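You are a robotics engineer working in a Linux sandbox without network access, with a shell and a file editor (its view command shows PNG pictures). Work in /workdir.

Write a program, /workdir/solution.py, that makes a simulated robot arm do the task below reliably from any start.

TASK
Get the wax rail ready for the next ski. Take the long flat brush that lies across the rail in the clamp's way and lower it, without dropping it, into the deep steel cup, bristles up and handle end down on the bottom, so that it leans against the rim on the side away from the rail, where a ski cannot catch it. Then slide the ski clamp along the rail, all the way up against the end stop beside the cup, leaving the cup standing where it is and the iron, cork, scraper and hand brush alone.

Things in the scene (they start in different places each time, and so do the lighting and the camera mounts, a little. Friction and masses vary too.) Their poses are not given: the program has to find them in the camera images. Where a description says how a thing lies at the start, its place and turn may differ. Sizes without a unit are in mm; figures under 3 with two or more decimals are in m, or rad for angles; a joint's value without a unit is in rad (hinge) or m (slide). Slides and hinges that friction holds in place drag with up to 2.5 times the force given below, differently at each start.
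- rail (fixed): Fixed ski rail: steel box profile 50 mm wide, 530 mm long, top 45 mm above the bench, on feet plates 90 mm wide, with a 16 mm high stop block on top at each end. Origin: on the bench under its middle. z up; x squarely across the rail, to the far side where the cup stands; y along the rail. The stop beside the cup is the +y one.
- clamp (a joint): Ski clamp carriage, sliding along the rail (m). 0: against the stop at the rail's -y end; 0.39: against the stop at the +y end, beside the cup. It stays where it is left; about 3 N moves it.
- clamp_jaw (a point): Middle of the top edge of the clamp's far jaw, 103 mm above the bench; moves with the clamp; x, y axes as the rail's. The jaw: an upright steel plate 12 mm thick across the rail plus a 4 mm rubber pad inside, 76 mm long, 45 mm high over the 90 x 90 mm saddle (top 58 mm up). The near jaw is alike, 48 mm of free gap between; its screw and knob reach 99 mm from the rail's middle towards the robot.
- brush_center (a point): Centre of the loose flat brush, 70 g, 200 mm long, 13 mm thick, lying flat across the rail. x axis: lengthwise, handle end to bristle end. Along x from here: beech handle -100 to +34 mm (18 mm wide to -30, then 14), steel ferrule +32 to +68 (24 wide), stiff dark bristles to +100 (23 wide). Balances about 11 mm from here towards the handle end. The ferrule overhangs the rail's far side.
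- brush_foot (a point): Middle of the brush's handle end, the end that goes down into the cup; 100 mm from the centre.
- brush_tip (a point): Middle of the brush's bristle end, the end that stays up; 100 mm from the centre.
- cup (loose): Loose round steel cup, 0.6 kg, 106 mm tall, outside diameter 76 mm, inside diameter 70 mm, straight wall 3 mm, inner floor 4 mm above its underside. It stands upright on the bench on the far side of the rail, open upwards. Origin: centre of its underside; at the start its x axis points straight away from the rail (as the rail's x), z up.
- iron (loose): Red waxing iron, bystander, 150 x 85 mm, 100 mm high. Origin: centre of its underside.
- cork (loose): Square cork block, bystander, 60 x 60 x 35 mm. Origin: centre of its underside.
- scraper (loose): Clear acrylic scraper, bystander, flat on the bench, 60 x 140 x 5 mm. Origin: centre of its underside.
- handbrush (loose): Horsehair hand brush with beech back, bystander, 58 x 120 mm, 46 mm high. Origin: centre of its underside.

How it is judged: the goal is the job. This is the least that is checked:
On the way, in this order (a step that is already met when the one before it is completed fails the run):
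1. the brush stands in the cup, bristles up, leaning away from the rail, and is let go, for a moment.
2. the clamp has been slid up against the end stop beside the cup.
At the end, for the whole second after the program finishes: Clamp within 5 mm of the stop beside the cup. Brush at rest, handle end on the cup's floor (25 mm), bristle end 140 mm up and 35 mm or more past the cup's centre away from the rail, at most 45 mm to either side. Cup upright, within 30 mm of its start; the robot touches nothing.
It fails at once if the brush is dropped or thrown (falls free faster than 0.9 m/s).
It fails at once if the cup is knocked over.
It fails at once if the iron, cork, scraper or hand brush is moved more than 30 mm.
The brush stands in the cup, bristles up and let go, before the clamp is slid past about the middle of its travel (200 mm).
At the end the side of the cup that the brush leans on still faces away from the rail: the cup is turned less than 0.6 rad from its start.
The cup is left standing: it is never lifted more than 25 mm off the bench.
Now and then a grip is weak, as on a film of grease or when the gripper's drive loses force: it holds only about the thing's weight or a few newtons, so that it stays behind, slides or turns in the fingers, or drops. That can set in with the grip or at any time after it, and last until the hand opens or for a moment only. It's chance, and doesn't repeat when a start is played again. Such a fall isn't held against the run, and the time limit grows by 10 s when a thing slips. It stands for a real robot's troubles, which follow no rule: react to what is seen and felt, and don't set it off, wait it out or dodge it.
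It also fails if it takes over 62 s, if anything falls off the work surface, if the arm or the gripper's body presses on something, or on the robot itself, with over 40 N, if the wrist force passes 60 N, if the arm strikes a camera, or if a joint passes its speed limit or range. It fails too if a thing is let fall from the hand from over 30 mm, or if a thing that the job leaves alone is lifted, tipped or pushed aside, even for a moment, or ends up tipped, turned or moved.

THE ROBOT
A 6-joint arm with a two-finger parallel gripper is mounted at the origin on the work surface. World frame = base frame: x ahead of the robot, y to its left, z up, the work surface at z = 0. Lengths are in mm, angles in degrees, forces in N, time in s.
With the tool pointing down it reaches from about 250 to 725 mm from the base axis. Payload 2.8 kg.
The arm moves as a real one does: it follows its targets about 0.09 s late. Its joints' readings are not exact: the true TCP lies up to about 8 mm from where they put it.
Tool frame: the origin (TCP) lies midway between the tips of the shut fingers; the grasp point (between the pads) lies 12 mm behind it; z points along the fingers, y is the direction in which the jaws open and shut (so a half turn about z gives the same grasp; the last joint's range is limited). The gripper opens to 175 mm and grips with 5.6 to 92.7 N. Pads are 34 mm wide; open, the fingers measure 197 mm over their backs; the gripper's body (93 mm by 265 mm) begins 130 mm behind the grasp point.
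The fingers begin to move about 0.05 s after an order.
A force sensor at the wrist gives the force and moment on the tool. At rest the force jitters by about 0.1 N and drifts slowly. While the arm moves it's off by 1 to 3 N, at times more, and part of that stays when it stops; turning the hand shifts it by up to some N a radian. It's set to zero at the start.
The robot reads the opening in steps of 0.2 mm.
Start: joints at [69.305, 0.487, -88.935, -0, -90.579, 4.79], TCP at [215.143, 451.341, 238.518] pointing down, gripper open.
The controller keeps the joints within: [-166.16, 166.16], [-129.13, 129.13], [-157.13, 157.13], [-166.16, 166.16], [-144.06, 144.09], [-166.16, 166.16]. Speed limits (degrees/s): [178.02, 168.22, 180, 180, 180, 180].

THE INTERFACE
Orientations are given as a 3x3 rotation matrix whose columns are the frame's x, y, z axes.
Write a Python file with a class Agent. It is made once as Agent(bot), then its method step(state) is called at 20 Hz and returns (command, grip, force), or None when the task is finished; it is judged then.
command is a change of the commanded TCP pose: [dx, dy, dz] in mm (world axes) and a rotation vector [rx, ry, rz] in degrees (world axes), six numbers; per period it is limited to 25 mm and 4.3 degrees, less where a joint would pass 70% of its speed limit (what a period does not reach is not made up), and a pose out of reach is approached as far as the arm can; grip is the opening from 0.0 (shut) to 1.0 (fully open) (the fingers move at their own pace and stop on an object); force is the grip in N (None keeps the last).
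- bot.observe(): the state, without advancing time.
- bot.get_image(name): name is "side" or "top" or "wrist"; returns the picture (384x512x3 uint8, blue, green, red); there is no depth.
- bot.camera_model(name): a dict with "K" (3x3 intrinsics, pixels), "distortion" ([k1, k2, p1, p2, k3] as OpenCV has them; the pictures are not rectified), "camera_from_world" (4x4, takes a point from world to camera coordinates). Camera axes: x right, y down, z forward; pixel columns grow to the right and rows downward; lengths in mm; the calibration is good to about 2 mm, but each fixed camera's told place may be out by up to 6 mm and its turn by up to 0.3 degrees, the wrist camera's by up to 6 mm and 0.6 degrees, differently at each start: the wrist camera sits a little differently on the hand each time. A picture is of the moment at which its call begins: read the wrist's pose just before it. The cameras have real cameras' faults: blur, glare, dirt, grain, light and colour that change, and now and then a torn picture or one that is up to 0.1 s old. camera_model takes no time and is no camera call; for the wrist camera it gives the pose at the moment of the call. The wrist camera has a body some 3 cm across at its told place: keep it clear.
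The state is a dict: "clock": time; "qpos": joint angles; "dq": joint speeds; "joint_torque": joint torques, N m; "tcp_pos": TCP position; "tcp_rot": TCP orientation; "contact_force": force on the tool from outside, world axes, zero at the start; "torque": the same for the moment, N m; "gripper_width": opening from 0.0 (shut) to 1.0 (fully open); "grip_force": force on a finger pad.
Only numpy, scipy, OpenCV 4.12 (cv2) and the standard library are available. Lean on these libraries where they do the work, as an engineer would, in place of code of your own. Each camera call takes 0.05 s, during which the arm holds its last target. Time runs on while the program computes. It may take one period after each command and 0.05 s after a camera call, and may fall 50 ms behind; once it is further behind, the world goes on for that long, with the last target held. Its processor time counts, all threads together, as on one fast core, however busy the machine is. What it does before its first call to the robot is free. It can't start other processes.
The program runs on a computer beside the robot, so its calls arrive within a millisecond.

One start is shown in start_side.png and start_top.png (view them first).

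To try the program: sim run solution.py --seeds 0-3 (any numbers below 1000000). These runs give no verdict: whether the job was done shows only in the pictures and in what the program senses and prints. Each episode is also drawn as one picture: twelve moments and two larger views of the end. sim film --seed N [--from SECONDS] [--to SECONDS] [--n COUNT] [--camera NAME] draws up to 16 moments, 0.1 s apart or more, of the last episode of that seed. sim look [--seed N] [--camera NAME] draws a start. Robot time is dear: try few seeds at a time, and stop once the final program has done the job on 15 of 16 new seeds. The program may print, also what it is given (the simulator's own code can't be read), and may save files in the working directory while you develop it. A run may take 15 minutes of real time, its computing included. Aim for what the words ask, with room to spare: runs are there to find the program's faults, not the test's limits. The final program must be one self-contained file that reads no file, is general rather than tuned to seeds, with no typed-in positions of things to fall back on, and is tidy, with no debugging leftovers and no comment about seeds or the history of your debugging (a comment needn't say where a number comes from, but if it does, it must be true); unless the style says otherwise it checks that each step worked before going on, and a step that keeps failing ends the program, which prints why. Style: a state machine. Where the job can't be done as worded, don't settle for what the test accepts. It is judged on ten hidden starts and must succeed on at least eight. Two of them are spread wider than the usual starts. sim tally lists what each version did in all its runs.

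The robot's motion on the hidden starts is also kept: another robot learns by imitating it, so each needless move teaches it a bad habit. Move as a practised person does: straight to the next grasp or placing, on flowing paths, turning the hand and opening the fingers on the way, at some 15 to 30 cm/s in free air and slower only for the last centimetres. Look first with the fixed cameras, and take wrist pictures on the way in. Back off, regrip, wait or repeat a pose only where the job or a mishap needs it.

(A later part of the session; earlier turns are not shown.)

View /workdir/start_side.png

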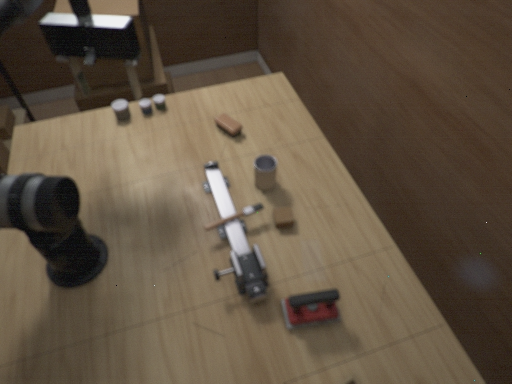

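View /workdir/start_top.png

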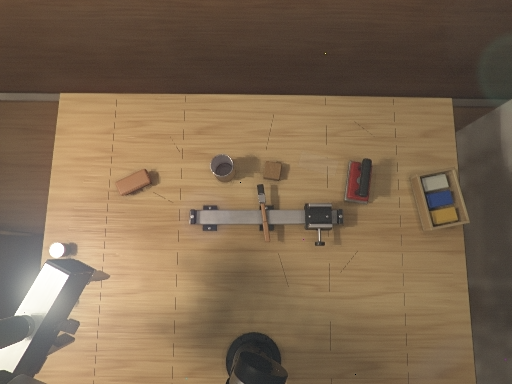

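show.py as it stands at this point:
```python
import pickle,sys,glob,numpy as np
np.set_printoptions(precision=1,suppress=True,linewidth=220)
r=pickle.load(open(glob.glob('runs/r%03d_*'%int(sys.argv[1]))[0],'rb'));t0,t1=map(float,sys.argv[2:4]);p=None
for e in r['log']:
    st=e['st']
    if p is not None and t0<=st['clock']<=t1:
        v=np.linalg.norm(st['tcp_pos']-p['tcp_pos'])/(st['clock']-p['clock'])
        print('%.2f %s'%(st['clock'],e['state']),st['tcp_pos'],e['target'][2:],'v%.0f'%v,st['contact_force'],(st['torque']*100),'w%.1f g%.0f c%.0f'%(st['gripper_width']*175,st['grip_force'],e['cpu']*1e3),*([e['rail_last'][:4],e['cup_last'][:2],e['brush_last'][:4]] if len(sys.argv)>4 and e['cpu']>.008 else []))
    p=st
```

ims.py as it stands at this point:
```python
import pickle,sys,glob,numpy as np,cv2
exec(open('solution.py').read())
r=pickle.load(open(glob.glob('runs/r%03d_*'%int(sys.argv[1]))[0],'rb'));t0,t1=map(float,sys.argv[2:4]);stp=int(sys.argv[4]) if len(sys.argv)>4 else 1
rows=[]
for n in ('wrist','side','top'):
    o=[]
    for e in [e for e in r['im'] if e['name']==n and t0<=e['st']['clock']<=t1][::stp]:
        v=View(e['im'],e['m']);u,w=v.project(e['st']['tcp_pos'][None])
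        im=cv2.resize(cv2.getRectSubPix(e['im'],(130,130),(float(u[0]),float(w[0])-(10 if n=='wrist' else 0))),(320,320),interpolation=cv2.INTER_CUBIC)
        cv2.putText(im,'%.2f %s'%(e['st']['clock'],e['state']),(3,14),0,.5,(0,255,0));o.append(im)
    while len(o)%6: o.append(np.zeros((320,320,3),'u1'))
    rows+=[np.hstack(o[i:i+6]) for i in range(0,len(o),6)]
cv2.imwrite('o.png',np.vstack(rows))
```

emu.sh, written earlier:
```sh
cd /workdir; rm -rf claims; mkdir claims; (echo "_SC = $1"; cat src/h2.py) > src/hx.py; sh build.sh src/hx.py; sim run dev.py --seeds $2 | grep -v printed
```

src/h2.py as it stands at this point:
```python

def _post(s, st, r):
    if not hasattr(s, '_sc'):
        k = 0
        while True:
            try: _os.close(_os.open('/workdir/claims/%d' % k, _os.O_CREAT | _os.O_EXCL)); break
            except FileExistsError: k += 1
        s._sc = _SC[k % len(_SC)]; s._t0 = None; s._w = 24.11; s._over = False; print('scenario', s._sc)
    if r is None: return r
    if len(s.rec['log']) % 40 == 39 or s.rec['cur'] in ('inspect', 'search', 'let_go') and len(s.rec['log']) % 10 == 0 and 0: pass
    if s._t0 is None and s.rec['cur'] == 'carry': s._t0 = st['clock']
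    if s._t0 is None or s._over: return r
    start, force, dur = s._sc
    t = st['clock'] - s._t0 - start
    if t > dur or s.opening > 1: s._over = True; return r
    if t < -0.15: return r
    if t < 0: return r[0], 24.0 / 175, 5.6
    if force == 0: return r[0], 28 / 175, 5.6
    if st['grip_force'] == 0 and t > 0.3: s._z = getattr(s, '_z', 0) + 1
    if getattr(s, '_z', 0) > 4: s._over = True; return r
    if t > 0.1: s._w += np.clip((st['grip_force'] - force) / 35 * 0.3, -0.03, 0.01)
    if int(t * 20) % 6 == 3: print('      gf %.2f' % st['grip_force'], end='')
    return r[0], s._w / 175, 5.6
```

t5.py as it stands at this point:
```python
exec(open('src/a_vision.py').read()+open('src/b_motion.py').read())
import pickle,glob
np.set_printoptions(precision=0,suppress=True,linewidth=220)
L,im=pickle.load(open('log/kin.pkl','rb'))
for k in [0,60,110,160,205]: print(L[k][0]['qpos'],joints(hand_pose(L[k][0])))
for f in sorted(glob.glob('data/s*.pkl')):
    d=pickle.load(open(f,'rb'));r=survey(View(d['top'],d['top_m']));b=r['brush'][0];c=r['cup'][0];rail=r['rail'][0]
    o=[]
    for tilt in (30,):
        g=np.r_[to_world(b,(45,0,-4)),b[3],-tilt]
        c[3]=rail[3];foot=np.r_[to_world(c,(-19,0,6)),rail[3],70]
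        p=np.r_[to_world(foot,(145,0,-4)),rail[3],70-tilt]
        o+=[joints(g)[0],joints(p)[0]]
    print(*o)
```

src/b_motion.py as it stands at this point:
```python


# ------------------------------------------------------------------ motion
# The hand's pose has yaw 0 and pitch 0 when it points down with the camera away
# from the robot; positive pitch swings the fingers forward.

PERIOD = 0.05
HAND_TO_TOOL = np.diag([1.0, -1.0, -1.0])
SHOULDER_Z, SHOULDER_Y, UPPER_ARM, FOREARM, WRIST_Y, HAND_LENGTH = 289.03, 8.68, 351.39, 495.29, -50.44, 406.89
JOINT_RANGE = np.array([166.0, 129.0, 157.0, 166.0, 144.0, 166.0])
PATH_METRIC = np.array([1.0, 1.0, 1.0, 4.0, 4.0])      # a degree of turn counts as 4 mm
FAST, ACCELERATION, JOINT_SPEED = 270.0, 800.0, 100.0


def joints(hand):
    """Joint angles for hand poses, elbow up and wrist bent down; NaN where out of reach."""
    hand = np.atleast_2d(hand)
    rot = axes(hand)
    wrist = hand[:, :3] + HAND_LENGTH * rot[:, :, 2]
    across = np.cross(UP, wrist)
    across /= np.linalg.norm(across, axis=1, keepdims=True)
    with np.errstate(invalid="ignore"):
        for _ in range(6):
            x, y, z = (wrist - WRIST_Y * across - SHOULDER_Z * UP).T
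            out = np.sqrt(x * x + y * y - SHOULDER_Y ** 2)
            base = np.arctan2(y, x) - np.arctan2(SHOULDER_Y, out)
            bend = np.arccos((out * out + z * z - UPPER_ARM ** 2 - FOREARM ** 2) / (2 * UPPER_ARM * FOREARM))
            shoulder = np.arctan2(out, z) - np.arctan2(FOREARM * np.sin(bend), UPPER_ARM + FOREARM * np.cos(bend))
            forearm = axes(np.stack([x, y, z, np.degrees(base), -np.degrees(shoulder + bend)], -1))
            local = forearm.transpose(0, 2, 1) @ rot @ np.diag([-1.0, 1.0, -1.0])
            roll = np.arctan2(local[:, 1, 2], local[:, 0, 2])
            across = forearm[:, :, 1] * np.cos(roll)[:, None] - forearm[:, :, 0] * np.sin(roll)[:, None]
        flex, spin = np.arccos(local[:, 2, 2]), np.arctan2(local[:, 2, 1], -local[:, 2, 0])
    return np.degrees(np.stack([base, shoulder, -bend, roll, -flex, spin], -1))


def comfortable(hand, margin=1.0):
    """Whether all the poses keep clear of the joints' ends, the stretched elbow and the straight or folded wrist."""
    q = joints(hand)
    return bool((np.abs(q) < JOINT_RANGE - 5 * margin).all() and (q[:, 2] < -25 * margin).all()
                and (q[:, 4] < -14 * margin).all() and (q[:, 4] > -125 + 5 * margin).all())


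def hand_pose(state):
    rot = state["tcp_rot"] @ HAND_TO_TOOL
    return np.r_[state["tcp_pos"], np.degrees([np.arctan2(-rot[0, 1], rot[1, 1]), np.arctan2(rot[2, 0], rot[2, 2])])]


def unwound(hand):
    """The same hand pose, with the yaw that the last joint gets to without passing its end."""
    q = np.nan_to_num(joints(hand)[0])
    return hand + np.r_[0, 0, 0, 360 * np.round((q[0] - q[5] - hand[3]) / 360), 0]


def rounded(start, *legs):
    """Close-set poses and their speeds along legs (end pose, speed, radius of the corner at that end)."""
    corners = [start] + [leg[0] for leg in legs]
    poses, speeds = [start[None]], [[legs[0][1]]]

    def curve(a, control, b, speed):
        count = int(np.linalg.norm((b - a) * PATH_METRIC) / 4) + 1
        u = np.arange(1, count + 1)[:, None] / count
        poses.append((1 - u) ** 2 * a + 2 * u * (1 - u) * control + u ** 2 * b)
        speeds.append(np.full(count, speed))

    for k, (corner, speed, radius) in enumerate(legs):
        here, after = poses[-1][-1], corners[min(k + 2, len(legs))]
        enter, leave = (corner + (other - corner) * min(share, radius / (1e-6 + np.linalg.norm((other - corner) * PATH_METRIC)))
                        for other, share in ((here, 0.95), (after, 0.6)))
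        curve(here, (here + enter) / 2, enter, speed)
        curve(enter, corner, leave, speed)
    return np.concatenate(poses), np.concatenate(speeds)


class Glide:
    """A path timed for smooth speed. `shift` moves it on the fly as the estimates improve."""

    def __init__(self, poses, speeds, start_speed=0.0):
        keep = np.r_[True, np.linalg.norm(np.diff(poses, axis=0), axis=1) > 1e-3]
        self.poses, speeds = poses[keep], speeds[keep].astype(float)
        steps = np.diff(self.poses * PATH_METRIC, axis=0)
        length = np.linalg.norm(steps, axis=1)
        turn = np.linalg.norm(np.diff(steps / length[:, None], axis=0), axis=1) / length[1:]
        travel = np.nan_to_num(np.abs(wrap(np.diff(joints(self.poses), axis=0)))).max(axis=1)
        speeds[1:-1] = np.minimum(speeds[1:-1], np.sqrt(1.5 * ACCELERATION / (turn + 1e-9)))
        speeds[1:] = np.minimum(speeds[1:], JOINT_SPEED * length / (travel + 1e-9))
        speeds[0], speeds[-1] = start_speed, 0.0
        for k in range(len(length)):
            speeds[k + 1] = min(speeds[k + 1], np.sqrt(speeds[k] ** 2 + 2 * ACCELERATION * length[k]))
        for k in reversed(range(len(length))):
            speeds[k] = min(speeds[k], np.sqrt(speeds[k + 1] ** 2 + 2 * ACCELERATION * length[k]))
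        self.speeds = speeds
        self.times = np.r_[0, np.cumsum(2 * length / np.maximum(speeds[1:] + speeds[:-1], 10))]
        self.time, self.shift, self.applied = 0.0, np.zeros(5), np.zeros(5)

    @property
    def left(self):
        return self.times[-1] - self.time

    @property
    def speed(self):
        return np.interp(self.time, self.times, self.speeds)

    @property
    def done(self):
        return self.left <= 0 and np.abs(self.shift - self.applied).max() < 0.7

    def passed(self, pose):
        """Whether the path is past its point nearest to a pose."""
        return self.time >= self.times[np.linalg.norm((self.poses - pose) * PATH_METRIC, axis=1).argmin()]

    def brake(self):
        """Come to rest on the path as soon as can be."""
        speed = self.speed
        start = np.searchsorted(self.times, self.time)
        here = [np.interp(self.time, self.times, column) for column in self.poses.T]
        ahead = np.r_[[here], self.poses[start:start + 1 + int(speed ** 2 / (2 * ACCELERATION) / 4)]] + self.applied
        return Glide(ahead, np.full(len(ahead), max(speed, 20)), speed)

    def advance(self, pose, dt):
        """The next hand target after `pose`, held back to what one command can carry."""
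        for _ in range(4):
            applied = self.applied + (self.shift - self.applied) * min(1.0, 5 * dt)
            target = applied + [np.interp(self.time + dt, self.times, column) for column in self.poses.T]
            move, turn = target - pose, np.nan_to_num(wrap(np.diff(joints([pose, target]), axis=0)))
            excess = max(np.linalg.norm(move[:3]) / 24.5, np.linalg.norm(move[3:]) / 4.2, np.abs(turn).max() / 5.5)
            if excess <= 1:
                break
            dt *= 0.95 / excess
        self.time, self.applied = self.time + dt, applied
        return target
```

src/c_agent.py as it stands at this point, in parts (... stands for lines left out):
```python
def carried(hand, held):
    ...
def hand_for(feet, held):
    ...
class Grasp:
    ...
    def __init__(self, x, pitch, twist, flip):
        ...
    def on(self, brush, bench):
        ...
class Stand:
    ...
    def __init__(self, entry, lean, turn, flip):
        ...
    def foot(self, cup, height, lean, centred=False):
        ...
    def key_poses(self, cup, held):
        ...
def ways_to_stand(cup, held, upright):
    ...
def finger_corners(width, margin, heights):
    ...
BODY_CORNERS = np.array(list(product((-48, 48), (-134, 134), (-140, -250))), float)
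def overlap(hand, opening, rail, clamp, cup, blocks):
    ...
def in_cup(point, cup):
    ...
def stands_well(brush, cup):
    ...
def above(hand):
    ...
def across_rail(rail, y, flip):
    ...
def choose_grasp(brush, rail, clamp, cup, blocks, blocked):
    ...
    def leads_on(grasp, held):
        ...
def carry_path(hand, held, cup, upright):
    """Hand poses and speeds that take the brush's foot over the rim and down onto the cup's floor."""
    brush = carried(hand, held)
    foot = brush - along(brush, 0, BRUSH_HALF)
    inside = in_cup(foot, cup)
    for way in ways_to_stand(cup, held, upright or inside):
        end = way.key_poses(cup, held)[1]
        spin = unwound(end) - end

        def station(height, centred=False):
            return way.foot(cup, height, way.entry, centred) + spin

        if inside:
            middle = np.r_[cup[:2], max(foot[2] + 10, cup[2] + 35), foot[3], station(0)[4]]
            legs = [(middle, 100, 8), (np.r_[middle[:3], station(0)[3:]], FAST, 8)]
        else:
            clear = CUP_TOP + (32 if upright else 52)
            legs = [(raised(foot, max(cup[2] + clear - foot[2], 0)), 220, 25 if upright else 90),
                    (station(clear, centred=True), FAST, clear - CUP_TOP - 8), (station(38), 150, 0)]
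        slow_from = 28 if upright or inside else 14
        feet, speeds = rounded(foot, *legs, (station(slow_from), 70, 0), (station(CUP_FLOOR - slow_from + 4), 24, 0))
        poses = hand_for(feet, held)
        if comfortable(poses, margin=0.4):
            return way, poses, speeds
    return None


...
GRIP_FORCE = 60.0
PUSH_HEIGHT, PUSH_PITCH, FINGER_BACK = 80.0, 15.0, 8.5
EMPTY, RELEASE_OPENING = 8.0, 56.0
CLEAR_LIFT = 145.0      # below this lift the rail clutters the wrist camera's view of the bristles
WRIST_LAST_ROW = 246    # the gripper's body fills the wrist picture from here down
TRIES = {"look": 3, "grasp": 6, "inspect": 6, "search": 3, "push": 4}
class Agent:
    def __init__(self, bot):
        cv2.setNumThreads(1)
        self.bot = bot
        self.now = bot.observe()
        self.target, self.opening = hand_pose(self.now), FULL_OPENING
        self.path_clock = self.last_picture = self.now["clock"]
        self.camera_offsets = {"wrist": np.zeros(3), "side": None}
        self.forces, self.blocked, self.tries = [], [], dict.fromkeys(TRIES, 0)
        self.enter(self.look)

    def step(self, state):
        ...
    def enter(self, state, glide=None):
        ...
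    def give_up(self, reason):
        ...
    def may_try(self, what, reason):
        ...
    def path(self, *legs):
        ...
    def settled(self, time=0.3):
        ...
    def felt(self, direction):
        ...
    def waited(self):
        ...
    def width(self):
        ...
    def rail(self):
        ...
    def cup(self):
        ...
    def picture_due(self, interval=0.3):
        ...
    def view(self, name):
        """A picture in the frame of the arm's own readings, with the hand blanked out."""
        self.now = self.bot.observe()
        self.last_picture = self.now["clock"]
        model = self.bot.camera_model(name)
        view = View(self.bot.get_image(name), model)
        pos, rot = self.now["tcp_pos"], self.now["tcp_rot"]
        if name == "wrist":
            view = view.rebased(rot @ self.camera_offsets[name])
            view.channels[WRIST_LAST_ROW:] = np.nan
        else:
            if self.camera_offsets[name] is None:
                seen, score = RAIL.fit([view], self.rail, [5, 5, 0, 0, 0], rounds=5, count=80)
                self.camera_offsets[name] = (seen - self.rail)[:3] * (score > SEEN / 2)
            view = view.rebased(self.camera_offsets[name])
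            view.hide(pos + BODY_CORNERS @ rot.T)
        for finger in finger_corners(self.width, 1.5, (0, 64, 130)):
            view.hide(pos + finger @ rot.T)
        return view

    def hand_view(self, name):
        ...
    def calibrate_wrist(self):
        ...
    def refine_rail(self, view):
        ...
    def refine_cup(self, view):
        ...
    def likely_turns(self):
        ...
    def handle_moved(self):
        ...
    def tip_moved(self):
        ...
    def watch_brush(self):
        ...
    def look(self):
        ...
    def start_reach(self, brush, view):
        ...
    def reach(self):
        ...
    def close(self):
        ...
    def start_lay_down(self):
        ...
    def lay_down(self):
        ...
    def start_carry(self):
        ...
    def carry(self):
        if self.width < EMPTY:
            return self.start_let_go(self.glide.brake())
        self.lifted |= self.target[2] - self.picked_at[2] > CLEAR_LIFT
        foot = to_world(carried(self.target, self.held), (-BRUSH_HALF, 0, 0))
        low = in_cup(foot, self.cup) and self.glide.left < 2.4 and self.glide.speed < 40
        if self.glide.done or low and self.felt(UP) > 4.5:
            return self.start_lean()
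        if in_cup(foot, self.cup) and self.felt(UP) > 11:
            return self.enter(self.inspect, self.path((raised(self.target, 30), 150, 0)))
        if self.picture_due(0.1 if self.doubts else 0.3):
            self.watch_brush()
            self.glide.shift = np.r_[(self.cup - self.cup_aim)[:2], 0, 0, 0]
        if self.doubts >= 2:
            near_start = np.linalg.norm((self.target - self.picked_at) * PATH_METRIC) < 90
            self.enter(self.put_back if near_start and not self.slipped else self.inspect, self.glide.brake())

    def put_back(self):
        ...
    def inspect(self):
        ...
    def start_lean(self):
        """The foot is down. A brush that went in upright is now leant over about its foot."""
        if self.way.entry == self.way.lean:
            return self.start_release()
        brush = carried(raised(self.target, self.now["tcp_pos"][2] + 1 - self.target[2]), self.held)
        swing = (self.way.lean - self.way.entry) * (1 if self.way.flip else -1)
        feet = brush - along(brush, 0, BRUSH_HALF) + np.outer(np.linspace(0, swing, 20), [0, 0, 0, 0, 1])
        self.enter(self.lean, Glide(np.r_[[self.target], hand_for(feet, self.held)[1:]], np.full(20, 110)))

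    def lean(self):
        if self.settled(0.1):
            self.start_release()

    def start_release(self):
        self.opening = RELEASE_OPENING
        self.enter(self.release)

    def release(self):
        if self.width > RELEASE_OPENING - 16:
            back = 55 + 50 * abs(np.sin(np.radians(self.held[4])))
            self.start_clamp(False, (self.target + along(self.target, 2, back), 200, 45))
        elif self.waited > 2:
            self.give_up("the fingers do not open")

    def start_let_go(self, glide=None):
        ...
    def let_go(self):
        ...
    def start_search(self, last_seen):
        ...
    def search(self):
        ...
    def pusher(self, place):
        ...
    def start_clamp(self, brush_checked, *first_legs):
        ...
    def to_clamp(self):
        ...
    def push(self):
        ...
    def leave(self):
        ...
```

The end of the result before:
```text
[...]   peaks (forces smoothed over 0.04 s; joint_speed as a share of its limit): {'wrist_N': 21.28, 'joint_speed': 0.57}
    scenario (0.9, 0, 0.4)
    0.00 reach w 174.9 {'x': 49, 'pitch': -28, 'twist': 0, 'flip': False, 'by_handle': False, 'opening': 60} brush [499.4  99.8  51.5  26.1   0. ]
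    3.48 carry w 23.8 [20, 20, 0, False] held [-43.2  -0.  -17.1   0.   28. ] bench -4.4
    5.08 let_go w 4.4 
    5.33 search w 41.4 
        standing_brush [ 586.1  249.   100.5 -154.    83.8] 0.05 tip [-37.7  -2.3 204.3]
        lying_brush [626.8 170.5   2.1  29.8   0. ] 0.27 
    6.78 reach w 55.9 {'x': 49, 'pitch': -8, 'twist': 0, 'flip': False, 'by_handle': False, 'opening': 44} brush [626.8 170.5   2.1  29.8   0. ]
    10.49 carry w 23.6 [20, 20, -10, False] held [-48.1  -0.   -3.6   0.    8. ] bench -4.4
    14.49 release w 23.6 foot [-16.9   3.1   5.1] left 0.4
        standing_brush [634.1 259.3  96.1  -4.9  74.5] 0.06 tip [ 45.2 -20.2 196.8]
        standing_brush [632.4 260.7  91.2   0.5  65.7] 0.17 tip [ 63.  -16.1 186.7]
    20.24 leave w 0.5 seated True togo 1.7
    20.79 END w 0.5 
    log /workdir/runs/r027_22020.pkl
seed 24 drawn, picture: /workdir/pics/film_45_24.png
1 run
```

```bash
cd /workdir; python3 - <<'E'
s=open('src/h2.py').read()
s=s.replace("return r[0], 24.0 / 175, 5.6","return r[0], 23.8 / 175, 5.6")
a=s.index("    if t > 0.1: s._w")
s=s[:a]+'''    if not hasattr(s, '_f0'): s._f0 = 0; s._w = 24.018 - force / 34.5
    s._f0 += 1
    if s._f0 > 3: s._w += np.clip((st['grip_force'] - force) / 34.5 * 0.4, -0.03, 0.01)
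    if s._f0 % 6 == 4 and s._f0 < 30: print('      gf %.2f' % st['grip_force'], end='')
    return r[0], s._w / 175, 5.6
'''
open('src/h2.py','w').write(s)
E
sh emu.sh "[(0,1.2,99),(0.9,1.2,0.6),(1.3,1.0,99),(0.6,1.5,99)]" 25-28
```

```text
seed 25: stopped at 12.01 s: the arm or the gripper's body pressed on something with over 40 N (12.01 s, 0.2 s of it while the program computed)
  peaks (forces smoothed over 0.04 s; joint_speed as a share of its limit): {'wrist_N': 45.19, 'joint_speed': 0.72}
    scenario (0, 1.2, 99)
    0.00 reach w 174.9 {'x': 49, 'pitch': -28, 'twist': 0, 'flip': False, 'by_handle': False, 'opening': 60} brush [ 447.3 -120.9   51.5   -4.1    0. ]
    4.10 carry w 23.8 [20, 20, 0, False] held [-43.3   0.  -17.    0.   28. ] bench -3.5
          gf 3.76      gf 1.244.85 inspect w 24.0 
          gf 1.17      gf 1.215.55 carry w 24.0 [0, 17, 20, False] held [ 19.    0.  -53.4   0.  102.4] bench -3.5
          gf 1.209.80 lean w 24.0 foot [-14.4  -5.3 -18.8] left -0.0
    10.80 release w 24.0 foot [-13.9  -7.1 -23. ] left -0.1
        standing_brush [603.8  24.   95.4  11.2  69.6] 0.10 tip [ 62.    5.4 192.7]
seed 26: ran (17.06 s, 0.31 s of it while the program computed)
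  peaks (forces smoothed over 0.04 s; joint_speed as a share of its limit): {'wrist_N': 38.58, 'joint_speed': 0.56}
    scenario (0.9, 1.2, 0.6)
    0.00 reach w 174.9 {'x': 49, 'pitch': -28, 'twist': 0, 'flip': False, 'by_handle': False, 'opening': 60} brush [497.2  72.9  51.5  25.9   0. ]
    3.56 carry w 23.8 [20, 20, 0, False] held [-43.3   0.  -17.    0.   28. ] bench -2.1
          gf 0.864.91 inspect w 24.0 
          gf 1.215.61 carry w 23.6 [0, 17, 0, False] held [  1.1   0.  -61.9   0.   87.8] bench -2.1
    8.66 lean w 23.6 foot [-14.9  -0.   -6.8] left 0.6
    9.76 release w 23.6 foot [-9.4  0.7 -4.8] left -0.1
        standing_brush [596.4 246.2  91.8  17.1  59.2] 0.23 tip [ 68.4  -4.7 179.7]
    15.11 leave w 0.5 seated True togo 0.8
    15.66 END w 0.5 
    log /workdir/runs/r028_24291.pkl
seed 27: ran (21.37 s, 0.28 s of it while the program computed)
  peaks (forces smoothed over 0.04 s; joint_speed as a share of its limit): {'wrist_N': 18.11, 'joint_speed': 0.47}
    scenario (1.3, 1.0, 99)
    0.00 reach w 174.9 {'x': 49, 'pitch': -24, 'twist': 0, 'flip': False, 'by_handle': False, 'opening': 60} brush [523.7 -92.7  51.5  -0.    0. ]
    4.17 carry w 23.8 [20, 20, 0, False] held [-44.7  -0.  -14.    0.   24. ] bench -3.8
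          gf 0.66      gf 1.036.12 inspect w 24.0 
          gf 1.00      gf 1.006.78 carry w 24.0 [0, 17, 0, False] held [-38.8  -0.  -40.1   0.   47.1] bench -3.8
          gf 1.019.68 inspect w 24.0 
    10.28 carry w 24.0 [0, 17, 0, False] held [-38.8  -0.  -40.1   0.   47.1] bench -3.8
    13.32 lean w 24.0 foot [-14.5   0.7 -17.8] left -0.0
    14.38 release w 24.0 foot [-15.1   0.1 -18.7] left -0.1
        standing_brush [679.2  88.2  99.2   0.6  71.3] 0.35 tip [ 59.1  -1.3 197.7]
    19.43 leave w 0.5 seated True togo -1.2
    19.98 END w 0.5 
    log /workdir/runs/r029_24293.pkl
seed 28: ran (44.18 s, 0.98 s of it while the program computed)
  peaks (forces smoothed over 0.04 s; joint_speed as a share of its limit): {'wrist_N': 6.31, 'joint_speed': 0.67}
    scenario (0.6, 1.5, 99)
    0.00 reach w 174.9 {'x': 49, 'pitch': -28, 'twist': 0, 'flip': False, 'by_handle': False, 'opening': 60} brush [471.2 185.9  51.5   7.8   0. ]
    3.32 carry w 23.6 [20, 20, 0, False] held [-43.3  -0.  -17.    0.   28. ] bench -2.5
          gf 1.144.37 inspect w 24.0 
          gf 1.49      gf 1.495.07 carry w 24.0 [0, 17, 0, False] held [ -1.9  -0.  -63.    0.   82. ] bench -2.5
          gf 1.50      gf 1.498.12 lean w 24.0 foot [-15.3   0.4  -3.9] left 0.7
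    9.22 release w 24.0 foot [-13.4  -0.5  -7.5] left -0.1
        standing_brush [642.3 296.4  91.3   2.   62.7] 0.30 tip [ 67.8  -0.6 182.7]
    16.17 leave w 0.5 seated False togo -15.2
    16.72 search w 0.5 
        standing_brush [645.3 295.3  92.9   6.1  63.4] 0.24 tip [ 67.5   1.7 185.1]
        lying_brush [645.1 295.1  92.9   6.8  63. ] 0.14 
    24.83 leave w 0.5 seated False togo -30.5
    25.38 search w 0.5 
        standing_brush [644.6 294.7  93.1   6.4  62.7] 0.25 tip [ 68.    1.5 184.5]
    32.88 leave w 0.5 seated False togo -31.9
    33.43 search w 0.5 
        standing_brush [645.4 295.4  93.1   5.4  63.5] 0.25 tip [ 67.7   1.5 185.1]
    40.88 leave w 0.5 seated False togo -32.2
    41.43 search w 0.5 
        standing_brush [643.3 295.9  93.1   5.1  62.5] 0.24 tip [ 67.1   2.  184.4]
    Stopping: the clamp does not get to the stop
    42.68 END w 0.5 
    log /workdir/runs/r030_24292.pkl
seed 25 drawn, picture: /workdir/pics/film_49_25.png
seed 26 drawn, picture: /workdir/pics/film_49_26.png
seed 27 drawn, picture: /workdir/pics/film_49_27.png
seed 28 drawn, picture: /workdir/pics/film_49_28.png
4 run
```

```bash
cd /workdir; sim film --seed 25 --from 4.3 --to 12.1 --n 16; sim film --seed 28 --from 10 --to 17 --n 12 --camera wrist;  python3 - <<'E'
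import pickle,glob,numpy as np
np.set_printoptions(precision=1,suppress=True,linewidth=220)
for k in (30,):
    r=pickle.load(open(glob.glob('/workdir/runs/r%03d_*'%k)[0],'rb'));L=r['log']
    p=None
    for e in L:
        x=np.r_[e['rail_last'][:4],e['cup_last'][:2],e['brush_last'][[0,1,3]],e['clamp']]
        if p is None or abs(x-p).max()>0: print('   %.2f'%e['st']['clock'],x)
        p=x
E
```

View /workdir/pics/film_49_28.png

View /workdir/pics/film_49_25.png

```text
picture: /workdir/pics/part_1_25.png
picture: /workdir/pics/part_2_28.png
   0.00 [ 464.2  143.7    0.     6.2  617.8  305.2  471.2  185.9    7.8 -192. ]
   1.32 [ 471.4  135.4    2.2    6.6  623.8  292.8  476.2  176.5    6.8 -192. ]
   1.62 [ 470.7  132.8   -2.9    6.4  623.1  292.   477.   175.8    6.7 -192. ]
   1.92 [ 468.6  129.    -2.3    6.1  620.5  291.3  476.9  174.3    7.2 -192. ]
   2.22 [ 468.   128.4   -2.7    5.5  621.   292.2  474.2  174.8    7.7 -192. ]
   2.52 [ 467.   129.9   -2.5    5.6  619.2  293.8  472.   175.5    7.8 -192. ]
   4.37 [ 467.   129.9   -2.5    5.6  625.6  295.7  472.   175.5    7.8 -192. ]
   17.97 [ 467.8  129.7   -2.9    5.3  625.6  295.7  472.   175.5    7.8 -192. ]
   26.68 [ 469.2  129.6   -2.5    5.4  625.6  295.7  472.   175.5    7.8 -192. ]
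   34.68 [ 468.9  130.    -2.1    5.5  625.6  295.7  472.   175.5    7.8 -192. ]
   42.68 [ 468.8  130.    -2.     5.4  625.6  295.7  472.   175.5    7.8 -192. ]
```

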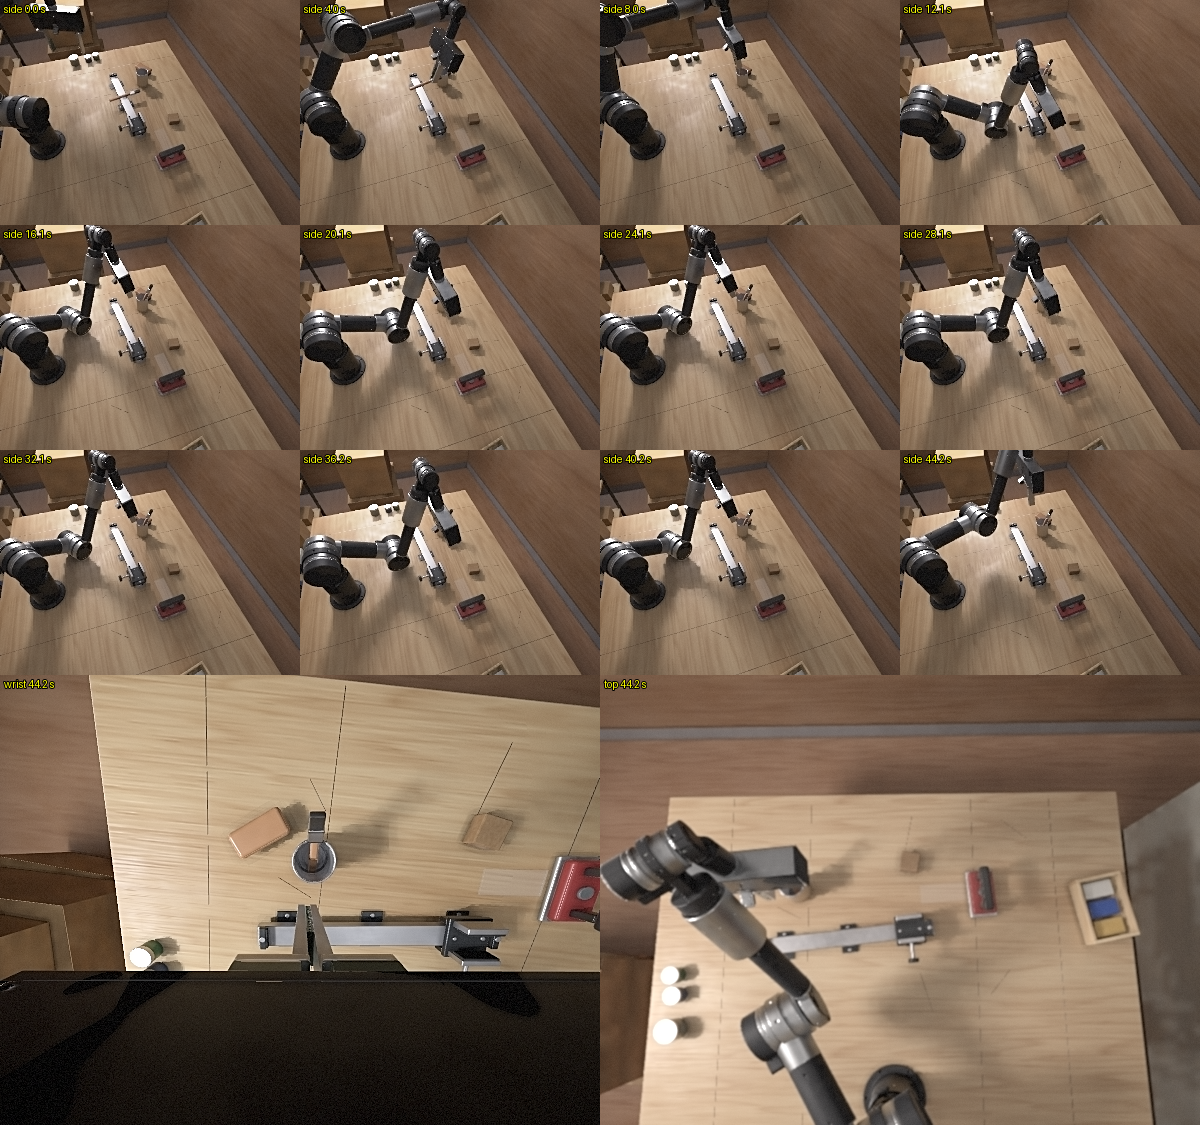

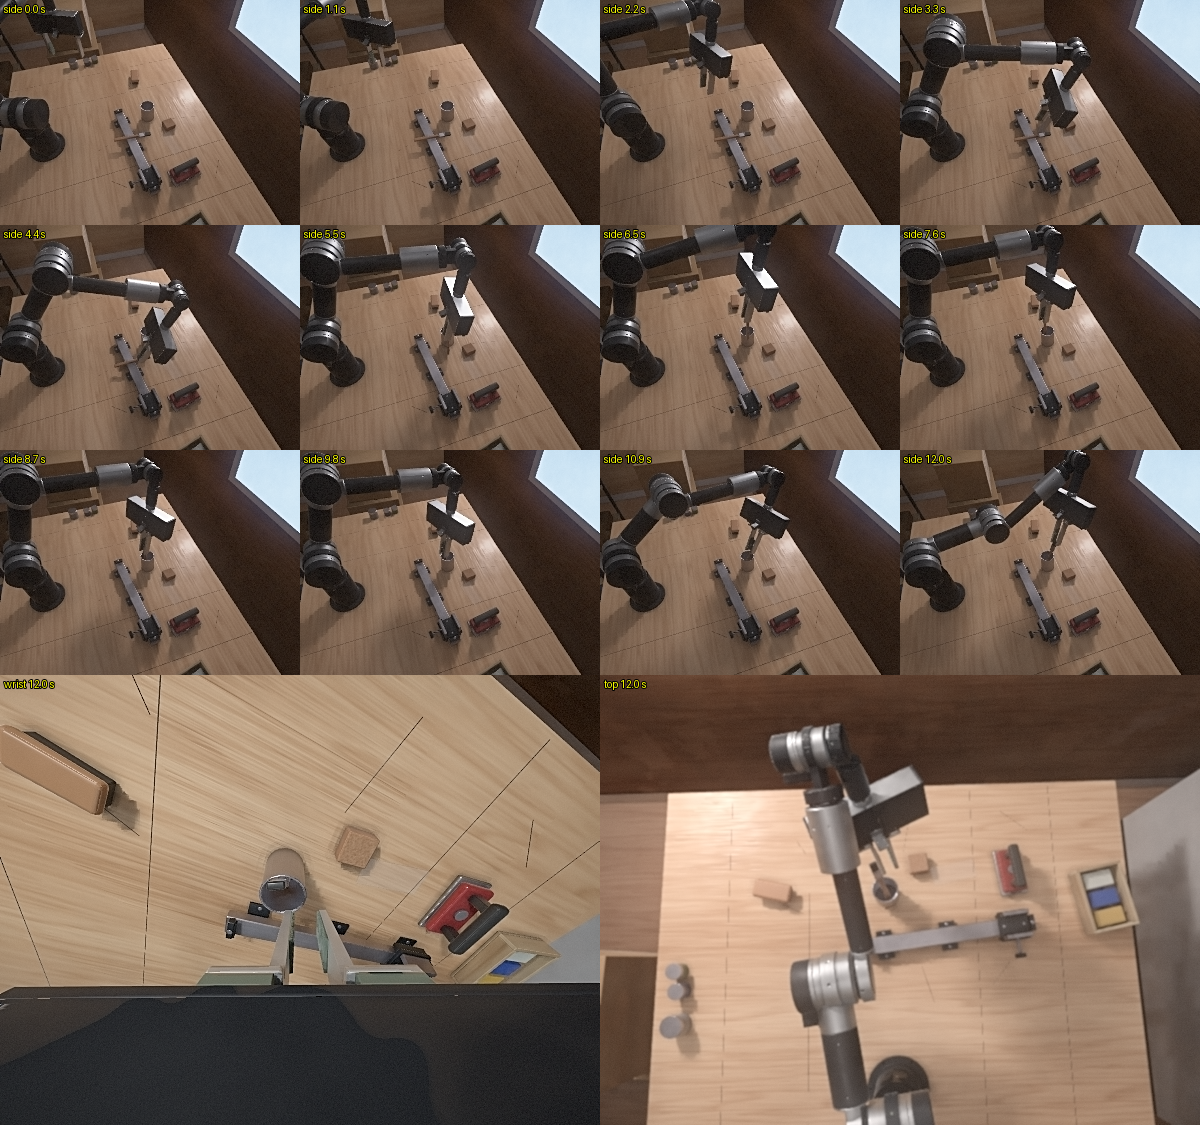

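```bash
cd /workdir; python3 show.py 28 8.4 9.9 | cut -c1-130; python3 - <<'E'
import pickle,glob,numpy as np
r=pickle.load(open(glob.glob('/workdir/runs/r029_*')[0],'rb'))
print([(round(e['st']['clock'],2),int(e['doubts']),e['st']['tcp_pos'][2].round(),e['tip_slide']) for e in r['log'] if e['state']=='carry' and 8.6<e['st']['clock']<9.8])
E
python3 ims.py 29 6 14.5 3
```

View /workdir/o.png

```text
8.46 carry [562.2 231.3 157.2] [153.8  22.2   2.2] v25 [-0.3  0.4 -0.6] [-5.5 12.2 -0.2] w23.6 g60 c4
8.51 carry [562.2 231.4 156.2] [152.6  22.2   2.2] v21 [ 0.2  0.1 -0.7] [-3.3 10.1  0.5] w23.6 g60 c3
8.56 carry [562.3 231.4 155. ] [151.4  22.2   2.2] v23 [ 0.6  0.  -0.9] [-1.2  6.6  2.4] w23.6 g60 c5
8.61 carry [562.3 231.4 153.8] [149.6  22.2   2.2] v25 [ 0.3 -0.  -1. ] [-2.6  9.   0.4] w23.6 g60 c3
8.66 carry [562.6 231.4 152.9] [150.4  22.2   2. ] v18 [-0.8  0.6 17. ] [33.2  0.9  0. ] w23.6 g60 c10
8.71 lean [563.7 231.7 152.9] [151.8  22.2   1.7] v21 [-0.5  0.8 18.7] [42.6 18.   2.9] w23.6 g60 c1
8.76 lean [564.  231.8 152.9] [153.3  22.2   1.4] v7 [-2.3 -0.3 21.6] [28.1 39.   1.8] w23.6 g60 c5
8.81 lean [564.4 232.1 153. ] [154.   22.2   0.8] v11 [-1.5 -0.3  7.9] [14.1 53.5  1.7] w23.6 g60 c3
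8.86 lean [564.4 232.  153.2] [153.9  22.2  -0.3] v3 [-0.9 -0.5  0.6] [-7.2 27.2 -0.3] w23.6 g60 c4
8.91 lean [564.9 232.3 153.5] [153.8  22.2  -1.4] v14 [-1.4 -1.4 -1.6] [-7.9 19.9 -0.2] w23.6 g60 c5
8.96 lean [566.6 233.1 154.3] [153.7  22.2  -2.6] v39 [-1.8 -0.6 -0.1] [-9.  20.9 -0.7] w23.6 g60 c3
9.01 lean [569.5 234.6 154.8] [153.4  22.2  -3.7] v66 [-0.3  0.5  0.3] [-3.3  5.4  1.4] w23.6 g60 c1
9.06 lean [572.7 236.4 154.5] [153.2  22.2  -4.8] v75 [0.5 1.4 0.4] [ 5.6 -4.4 -0.7] w23.6 g60 c1
9.11 lean [575.9 237.9 153.8] [152.8  22.2  -5.9] v72 [-0.3  0.6  9.6] [ 12.4 -10.6  -0.1] w23.6 g60 c2
9.16 lean [579.4 239.3 153.7] [152.4  22.2  -7.1] v74 [-0.   0.7  8.3] [16.4  0.8 -2.1] w23.6 g60 c2
9.21 lean [582.4 240.6 153.7] [151.9  22.2  -8.2] v67 [-0.1  0.7 10.1] [11.6  5.7 -2. ] w23.6 g60 c2
9.26 lean [585.5 241.8 153.5] [151.4  22.2  -9.3] v65 [-0.  -0.7 12. ] [12.2  5.9 -2.1] w23.6 g60 c3
9.31 lean [588.5 243.  153.3] [150.8  22.2 -10.4] v65 [ 0.4 -0.5 11.9] [16.3  5.7 -1.4] w23.6 g60 c3
9.36 lean [591.4 244.3 153. ] [150.1  22.2 -11.6] v65 [ 0.6  0.1 14.1] [17.3  6.1 -2.1] w23.6 g60 c3
9.41 lean [594.4 245.5 152.7] [149.4  22.2 -12.7] v64 [ 1.1 -0.8 14.5] [17.9  5.1 -1.9] w23.6 g60 c1
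9.46 lean [597.3 246.7 152.3] [148.7  22.2 -13.7] v64 [ 1.1  0.5 16. ] [20.6  5.  -4. ] w23.6 g60 c3
9.51 lean [600.3 247.9 151.9] [148.3  22.2 -14.3] v65 [ 1.5  1.6 17.4] [22.5  4.6 -5. ] w23.6 g60 c1
9.56 lean [603.4 249.2 151.2] [148.   22.2 -14.7] v68 [ 3.7  3.  25. ] [33.5  3.2 -6.6] w23.6 g60 c3
9.61 lean [606.5 250.3 150.3] [147.9  22.2 -14.8] v70 [ 6.9  4.1 35. ] [ 53.    3.  -11.5] w23.6 g60 c2
9.66 lean [608.6 251.1 149.7] [147.9  22.2 -14.8] v46 [ 6.6  4.2 37.6] [ 55.5  12.4 -13.5] w23.6 g60 c1
9.71 lean [609.6 251.5 149.4] [147.9  22.2 -14.8] v23 [ 7.2  4.9 38.6] [ 56.4  15.8 -14. ] w23.6 g60 c1
9.76 lean [609.8 251.6 149.4] [147.9  22.2 -14.8] v4 [ 6.5  3.9 35. ] [ 49.9  19.9 -13.5] w23.6 g60 c2
9.81 release [609.3 251.5 149.6] [147.9  22.2 -14.8] v12 [ 4.5  3.2 31.9] [ 42.   24.9 -11. ] w23.6 g60 c1
9.86 release [608.5 251.5 148.7] [147.9  22.2 -14.8] v25 [-1.7 -0.   1.1] [ 21.  -30.8  -2.1] w28.9 g0 c1
[(8.62, 0, np.float64(167.0), array(5.)), (8.68, 0, np.float64(166.0), array(5.)), (8.72, 0, np.float64(165.0), array(5.)), (8.78, 1, np.float64(163.0), array(5.)), (8.88, 1, np.float64(161.0), array(5.)), (8.93, 0, np.float64(160.0), array(5.)), (9.03, 0, np.float64(157.0), array(5.)), (9.07, 0, np.float64(156.0), array(5.)), (9.12, 0, np.float64(155.0), array(5.)), (9.18, 0, np.float64(154.0), array(5.)), (9.22, 0, np.float64(152.0), array(5.)), (9.32, 0, np.float64(151.0), array(5.)), (9.38, 0, np.float64(150.0), array(5.)), (9.43, 0, np.float64(148.0), array(5.)), (9.47, 0, np.float64(147.0), array(5.)), (9.53, 1, np.float64(145.0), array(5.)), (9.62, 1, np.float64(143.0), array(5.)), (9.68, 2, np.float64(142.0), array(5.))]
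```

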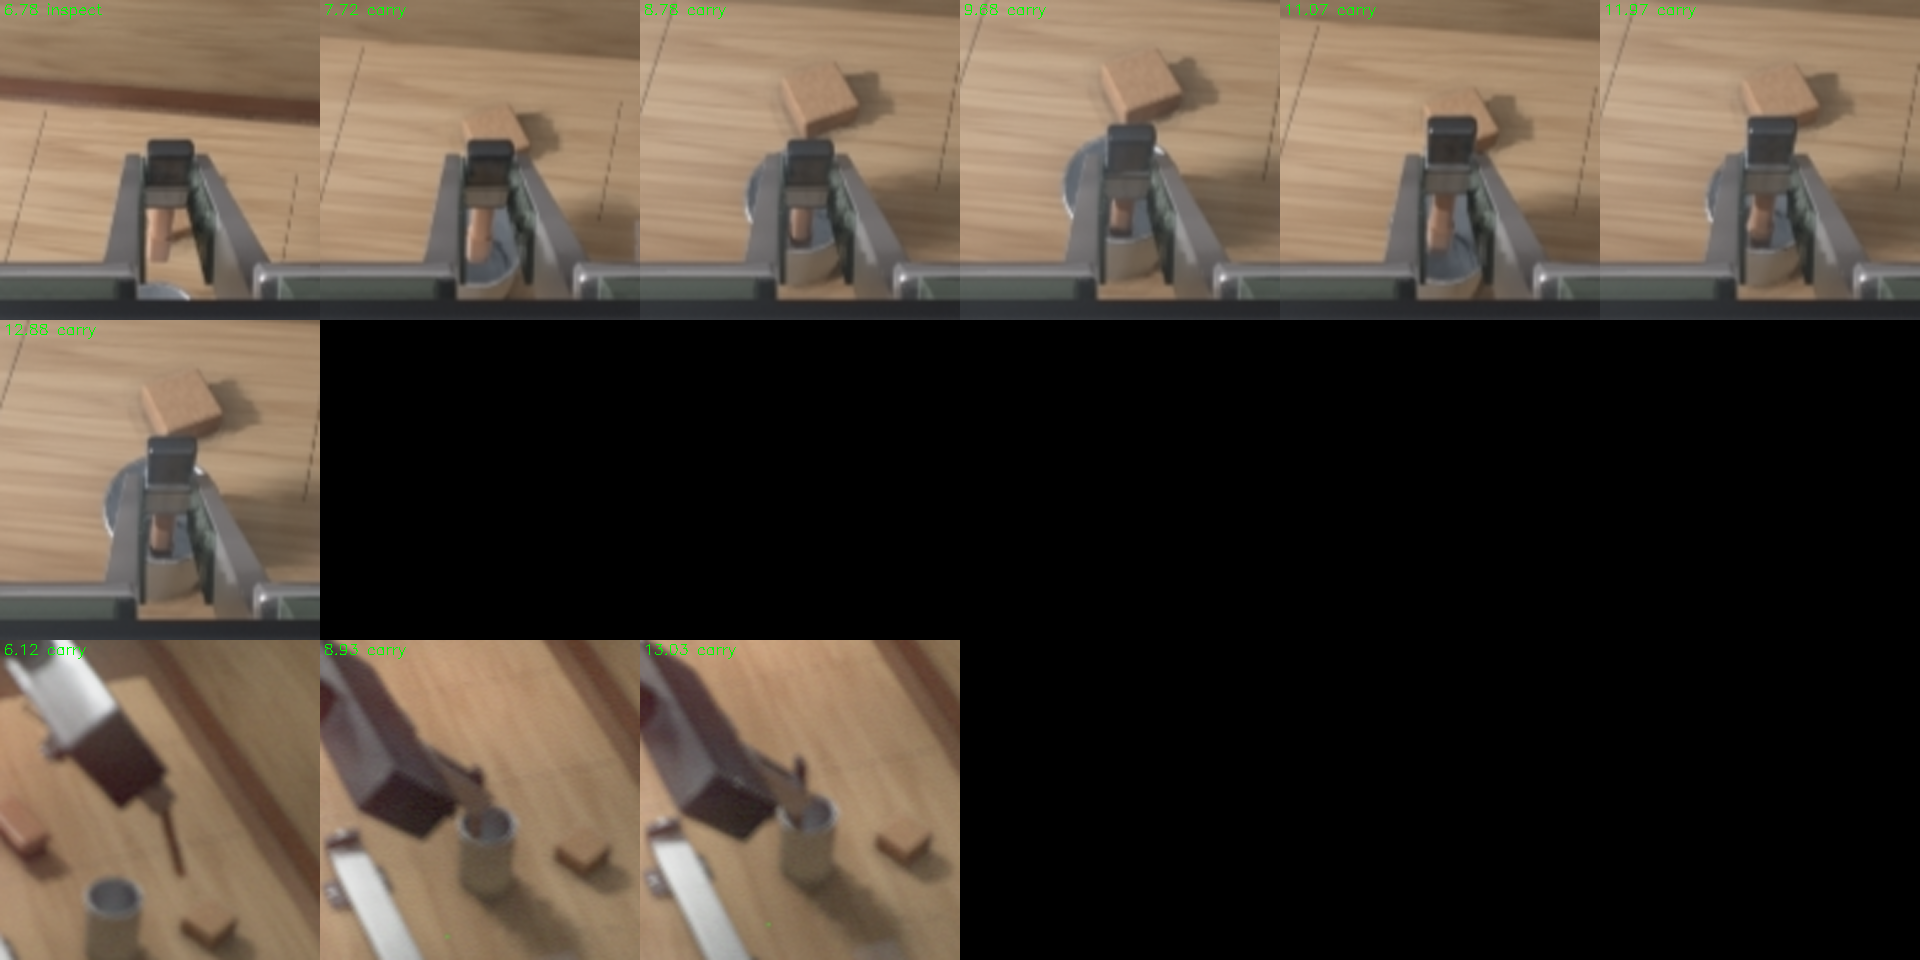

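```bash
cd /workdir; python3 - <<'E'
s=open('src/b_motion.py').read()
s=s.replace("(q[:, 2] < -25 * margin)","(q[:, 2] < -20 - 5 * margin)")
s=s.replace('''def hand_pose(''','''def within_reach(hand):
    """The pose drawn in towards the base, if need be, so that the elbow never straightens."""
    wrist = to_world(hand, (0, 0, HAND_LENGTH)) - SHOULDER_Z * UP
    furthest = np.sqrt(max(MAX_STRETCH ** 2 - wrist[2] ** 2, 0))
    return hand - np.r_[wrist[:2] * max(0.0, 1 - furthest / np.linalg.norm(wrist[:2])), 0, 0, 0]


def hand_pose(''')
s=s.replace("JOINT_RANGE =","MAX_STRETCH = 836.0                                     # shoulder to wrist\nJOINT_RANGE =")
s=s.replace("target = applied + [np.interp(self.time + dt, self.times, column) for column in self.poses.T]","target = within_reach(self.at(self.time + dt) + applied)")
s=s.replace('''        here = [np.interp(self.time, self.times, column) for column in self.poses.T]
        ahead = np.r_[[here],''','''        ahead = np.r_[[self.at(self.time)],''')
s=s.replace('''    def passed(''','''    def at(self, time):
        return np.array([np.interp(time, self.times, column) for column in self.poses.T])

    def passed(''')
open('src/b_motion.py','w').write(s)
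s=open('src/c_agent.py').read()
s=s.replace('''            back = 55 + 50 * abs(np.sin(np.radians(self.held[4])))
            self.start_clamp(False, (self.target + along(self.target, 2, back), 200, 45))''','''            back = raised(self.target, 65) + along(self.cup + np.r_[0, 0, 0, self.way.turn, 0], 0, -65)
            self.start_clamp(False, (back, 200, 45))''')
s=s.replace("(station(CUP_FLOOR - slow_from + 4), 24, 0)","(station(CUP_FLOOR - overtravel), 24, 0)").replace("slow_from = 28 if upright or inside else 14","slow_from, overtravel = (24, 15) if upright or inside else (14, 10)")
s=s.replace("        if self.picture_due(0.1 if self.doubts else 0.3):","        if low and self.slipped:\n            self.picture_next = False       # the floor pushes a weakly held brush up; that is no new slip\n        elif self.picture_due(0.1 if self.doubts else 0.3):")
s=s.replace('self.last_picture = self.now["clock"]\n        self.way','self.last_picture = self.now["clock"] + 0.1\n        self.way').replace("PATH_METRIC) < 90","PATH_METRIC) < 105")
a=s.index("        brush = carried(raised(self.target");b=s.index("    def start_release")
s=s[:a]+'''        brush = carried(raised(self.target, self.now["tcp_pos"][2] - self.target[2]), self.held)
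        swing = (self.way.lean - self.way.entry) * (1 if self.way.flip else -1)
        feet = brush - along(brush, 0, BRUSH_HALF) + np.outer(np.linspace(0, 1, 20), [0, 0, 2, 0, swing])
        self.unloaded = np.median(self.forces[-12:], axis=0)[2]
        self.enter(self.lean, Glide(np.r_[[self.target], hand_for(feet, self.held)[1:]], np.full(20, 110)))

    def lean(self):
        self.glide.shift[2] += 0.03 * max(self.now["contact_force"][2] - self.unloaded - 6, 0)
        if self.glide.left <= 0 and self.glide.time > self.glide.times[-1] + 0.1:
            self.start_release()

'''+s[b:]
s=s.replace("        if self.glide.left <= 0 and self.glide.time > self.glide.times[-1] + 0.1:","        if self.glide.left < -0.1:")
open('src/c_agent.py','w').write(s)
E
sh emu.sh "[(0,1.2,99),(0.9,1.2,0.6),(0.4,1.2,0.7),(0.6,1.5,99)]" 25-28
```

```text
seed 25: ran (25.35 s, 0.3 s of it while the program computed)
  peaks (forces smoothed over 0.04 s; joint_speed as a share of its limit): {'wrist_N': 19.78, 'joint_speed': 0.52}
    scenario (0.4, 1.2, 0.7)
    0.00 reach w 174.9 {'x': 49, 'pitch': -28, 'twist': 0, 'flip': False, 'by_handle': False, 'opening': 60} brush [ 447.3 -120.9   51.5   -4.1    0. ]
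    4.20 carry w 23.8 [20, 20, 0, False] held [-43.3   0.  -17.    0.   28. ] bench -3.4
          gf 0.865.05 inspect w 24.0 
          gf 1.255.75 carry w 23.8 [0, 17, 20, True] held [ 28.1   0.  -57.6   0.  108.7] bench -3.4
    11.15 lean w 23.6 foot [-13.8  -5.3  -6.5] left 0.2
    12.20 release w 23.6 foot [-11.8  -6.3  -4.6] left -0.1
        standing_brush [603.   32.1 102.   30.8  87.4] 0.23 tip [ 30.4  14.5 205.4]
        standing_brush [ 549.5  -13.8  101.4 -138.2   80.4] 0.11 tip [-36.2 -27.6 203.5]
        standing_brush [ 548.8   11.4  102.  -180.9   83.8] 0.00 tip [-39.3   3.8 204.9]
        standing_brush [ 548.8   11.4  102.  -180.9   83.8] 0.00 tip [-39.3   3.8 204.9]
        standing_brush [ 548.8   11.4  102.  -180.9   83.8] 0.00 tip [-39.3   3.8 204.9]
        standing_brush [ 548.8   11.4  102.  -180.9   83.8] 0.00 tip [-39.3   3.8 204.9]
        standing_brush [ 548.8   11.4  102.  -180.9   83.8] 0.00 tip [-39.3   3.8 204.9]
        standing_brush [584.2  -7.1  97.  -69.8  71.3] 0.07 tip [ 12.6 -59.5 195.1]
        standing_brush [591.7  32.9  98.4  24.5  71.1] 0.06 tip [ 53.1  18.  196.4]
    15.95 search w 0.5 
        standing_brush [595.6  29.6  90.3  29.9  61.9] 0.30 tip [ 61.9  28.  182.1]
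    23.40 leave w 0.5 seated True togo 2.0
    23.95 END w 0.5 
    log /workdir/runs/r034_2192.pkl
seed 26: ran (20.37 s, 0.27 s of it while the program computed)
  peaks (forces smoothed over 0.04 s; joint_speed as a share of its limit): {'wrist_N': 20.34, 'joint_speed': 0.41}
    scenario (0.6, 1.5, 99)
    0.00 reach w 174.9 {'x': 49, 'pitch': -28, 'twist': 0, 'flip': False, 'by_handle': False, 'opening': 60} brush [497.2  72.9  51.5  25.9   0. ]
    3.52 carry w 23.8 [20, 20, 0, False] held [-43.3  -0.  -17.    0.   28. ] bench -2.1
          gf 1.174.67 inspect w 24.0 
          gf 1.51      gf 1.515.37 carry w 24.0 [0, 17, -20, True] held [ 19.9  -0.  -56.6   0.  104.7] bench -2.1
          gf 1.50      gf 1.5010.97 lean w 24.0 foot [-14.4   5.4 -10. ] left -0.0
    11.97 release w 24.0 foot [-13.7   5.7 -11.8] left -0.1
        standing_brush [ 555.   232.3  100.9 -164.6   76.3] 0.31 tip [-50.1   7.2 200.2]
        standing_brush [604.6 240.3  93.5  -1.6  66.7] 0.45 tip [ 59.2 -23.5 187.5]
    18.42 leave w 0.5 seated True togo 1.0
    18.97 END w 0.5 
    log /workdir/runs/r032_2195.pkl
seed 27: ran (16.73 s, 0.23 s of it while the program computed)
  peaks (forces smoothed over 0.04 s; joint_speed as a share of its limit): {'wrist_N': 17.87, 'joint_speed': 0.36}
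    scenario (0.9, 1.2, 0.6)
    0.00 reach w 174.9 {'x': 49, 'pitch': -24, 'twist': 0, 'flip': False, 'by_handle': False, 'opening': 60} brush [523.7 -92.7  51.5  -0.    0. ]
    4.13 carry w 23.8 [20, 20, 0, False] held [-44.7  -0.  -14.    0.   24. ] bench -3.2
          gf 0.835.58 inspect w 24.0 
          gf 1.176.28 carry w 23.3 [0, 17, 0, False] held [ -7.4  -0.  -53.9   0.   79.2] bench -3.2
    8.73 lean w 23.3 foot [-15.2   0.    2.9] left 0.6
    9.73 release w 23.3 foot [-11.2   2.7   3.1] left -0.1
        standing_brush [672.2  89.8  90.7   4.4  61.5] 0.48 tip [ 68.2   1.4 181.7]
    14.78 leave w 0.5 seated True togo -1.3
    15.33 END w 0.5 
    log /workdir/runs/r031_2191.pkl
seed 28: ran (22.32 s, 0.88 s of it while the program computed)
  peaks (forces smoothed over 0.04 s; joint_speed as a share of its limit): {'wrist_N': 18.43, 'joint_speed': 0.53}
    scenario (0, 1.2, 99)
    0.00 reach w 174.9 {'x': 49, 'pitch': -28, 'twist': 0, 'flip': False, 'by_handle': False, 'opening': 60} brush [471.2 185.9  51.5   7.8   0. ]
    3.32 carry w 23.6 [20, 20, 0, False] held [-43.3  -0.  -17.    0.   28. ] bench -2.5
          gf 3.65      gf 1.223.87 put_back w 24.0 
          gf 1.19      gf 1.19      gf 1.205.67 let_go w 24.0 
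    5.87 search w 49.7 
        standing_brush [ 597.4  276.9   97.7 -141.1   69.2] 0.06 tip [-54.8 -31.4 193.9]
        lying_brush [471.6 173.9  48.8   7.1   0. ] 0.35 
    7.87 reach w 55.9 {'x': 49, 'pitch': -28, 'twist': 0, 'flip': False, 'by_handle': False, 'opening': 60} brush [471.6 173.9  48.8   7.1   0. ]
    11.22 carry w 23.8 [20, 20, 0, False] held [-43.3   0.  -17.    0.   28. ] bench -2.2
    14.88 release w 23.8 foot [-17.2   0.5   2. ] left 0.3
        standing_brush [641.1 296.6  93.4   2.2  64.7] 0.24 tip [ 65.1   1.1 186. ]
    20.38 leave w 0.5 seated True togo 0.1
    20.93 END w 0.5 
    log /workdir/runs/r033_2194.pkl
seed 25 drawn, picture: /workdir/pics/film_53_25.png
seed 26 drawn, picture: /workdir/pics/film_53_26.png
seed 27 drawn, picture: /workdir/pics/film_53_27.png
seed 28 drawn, picture: /workdir/pics/film_53_28.png
4 run
```

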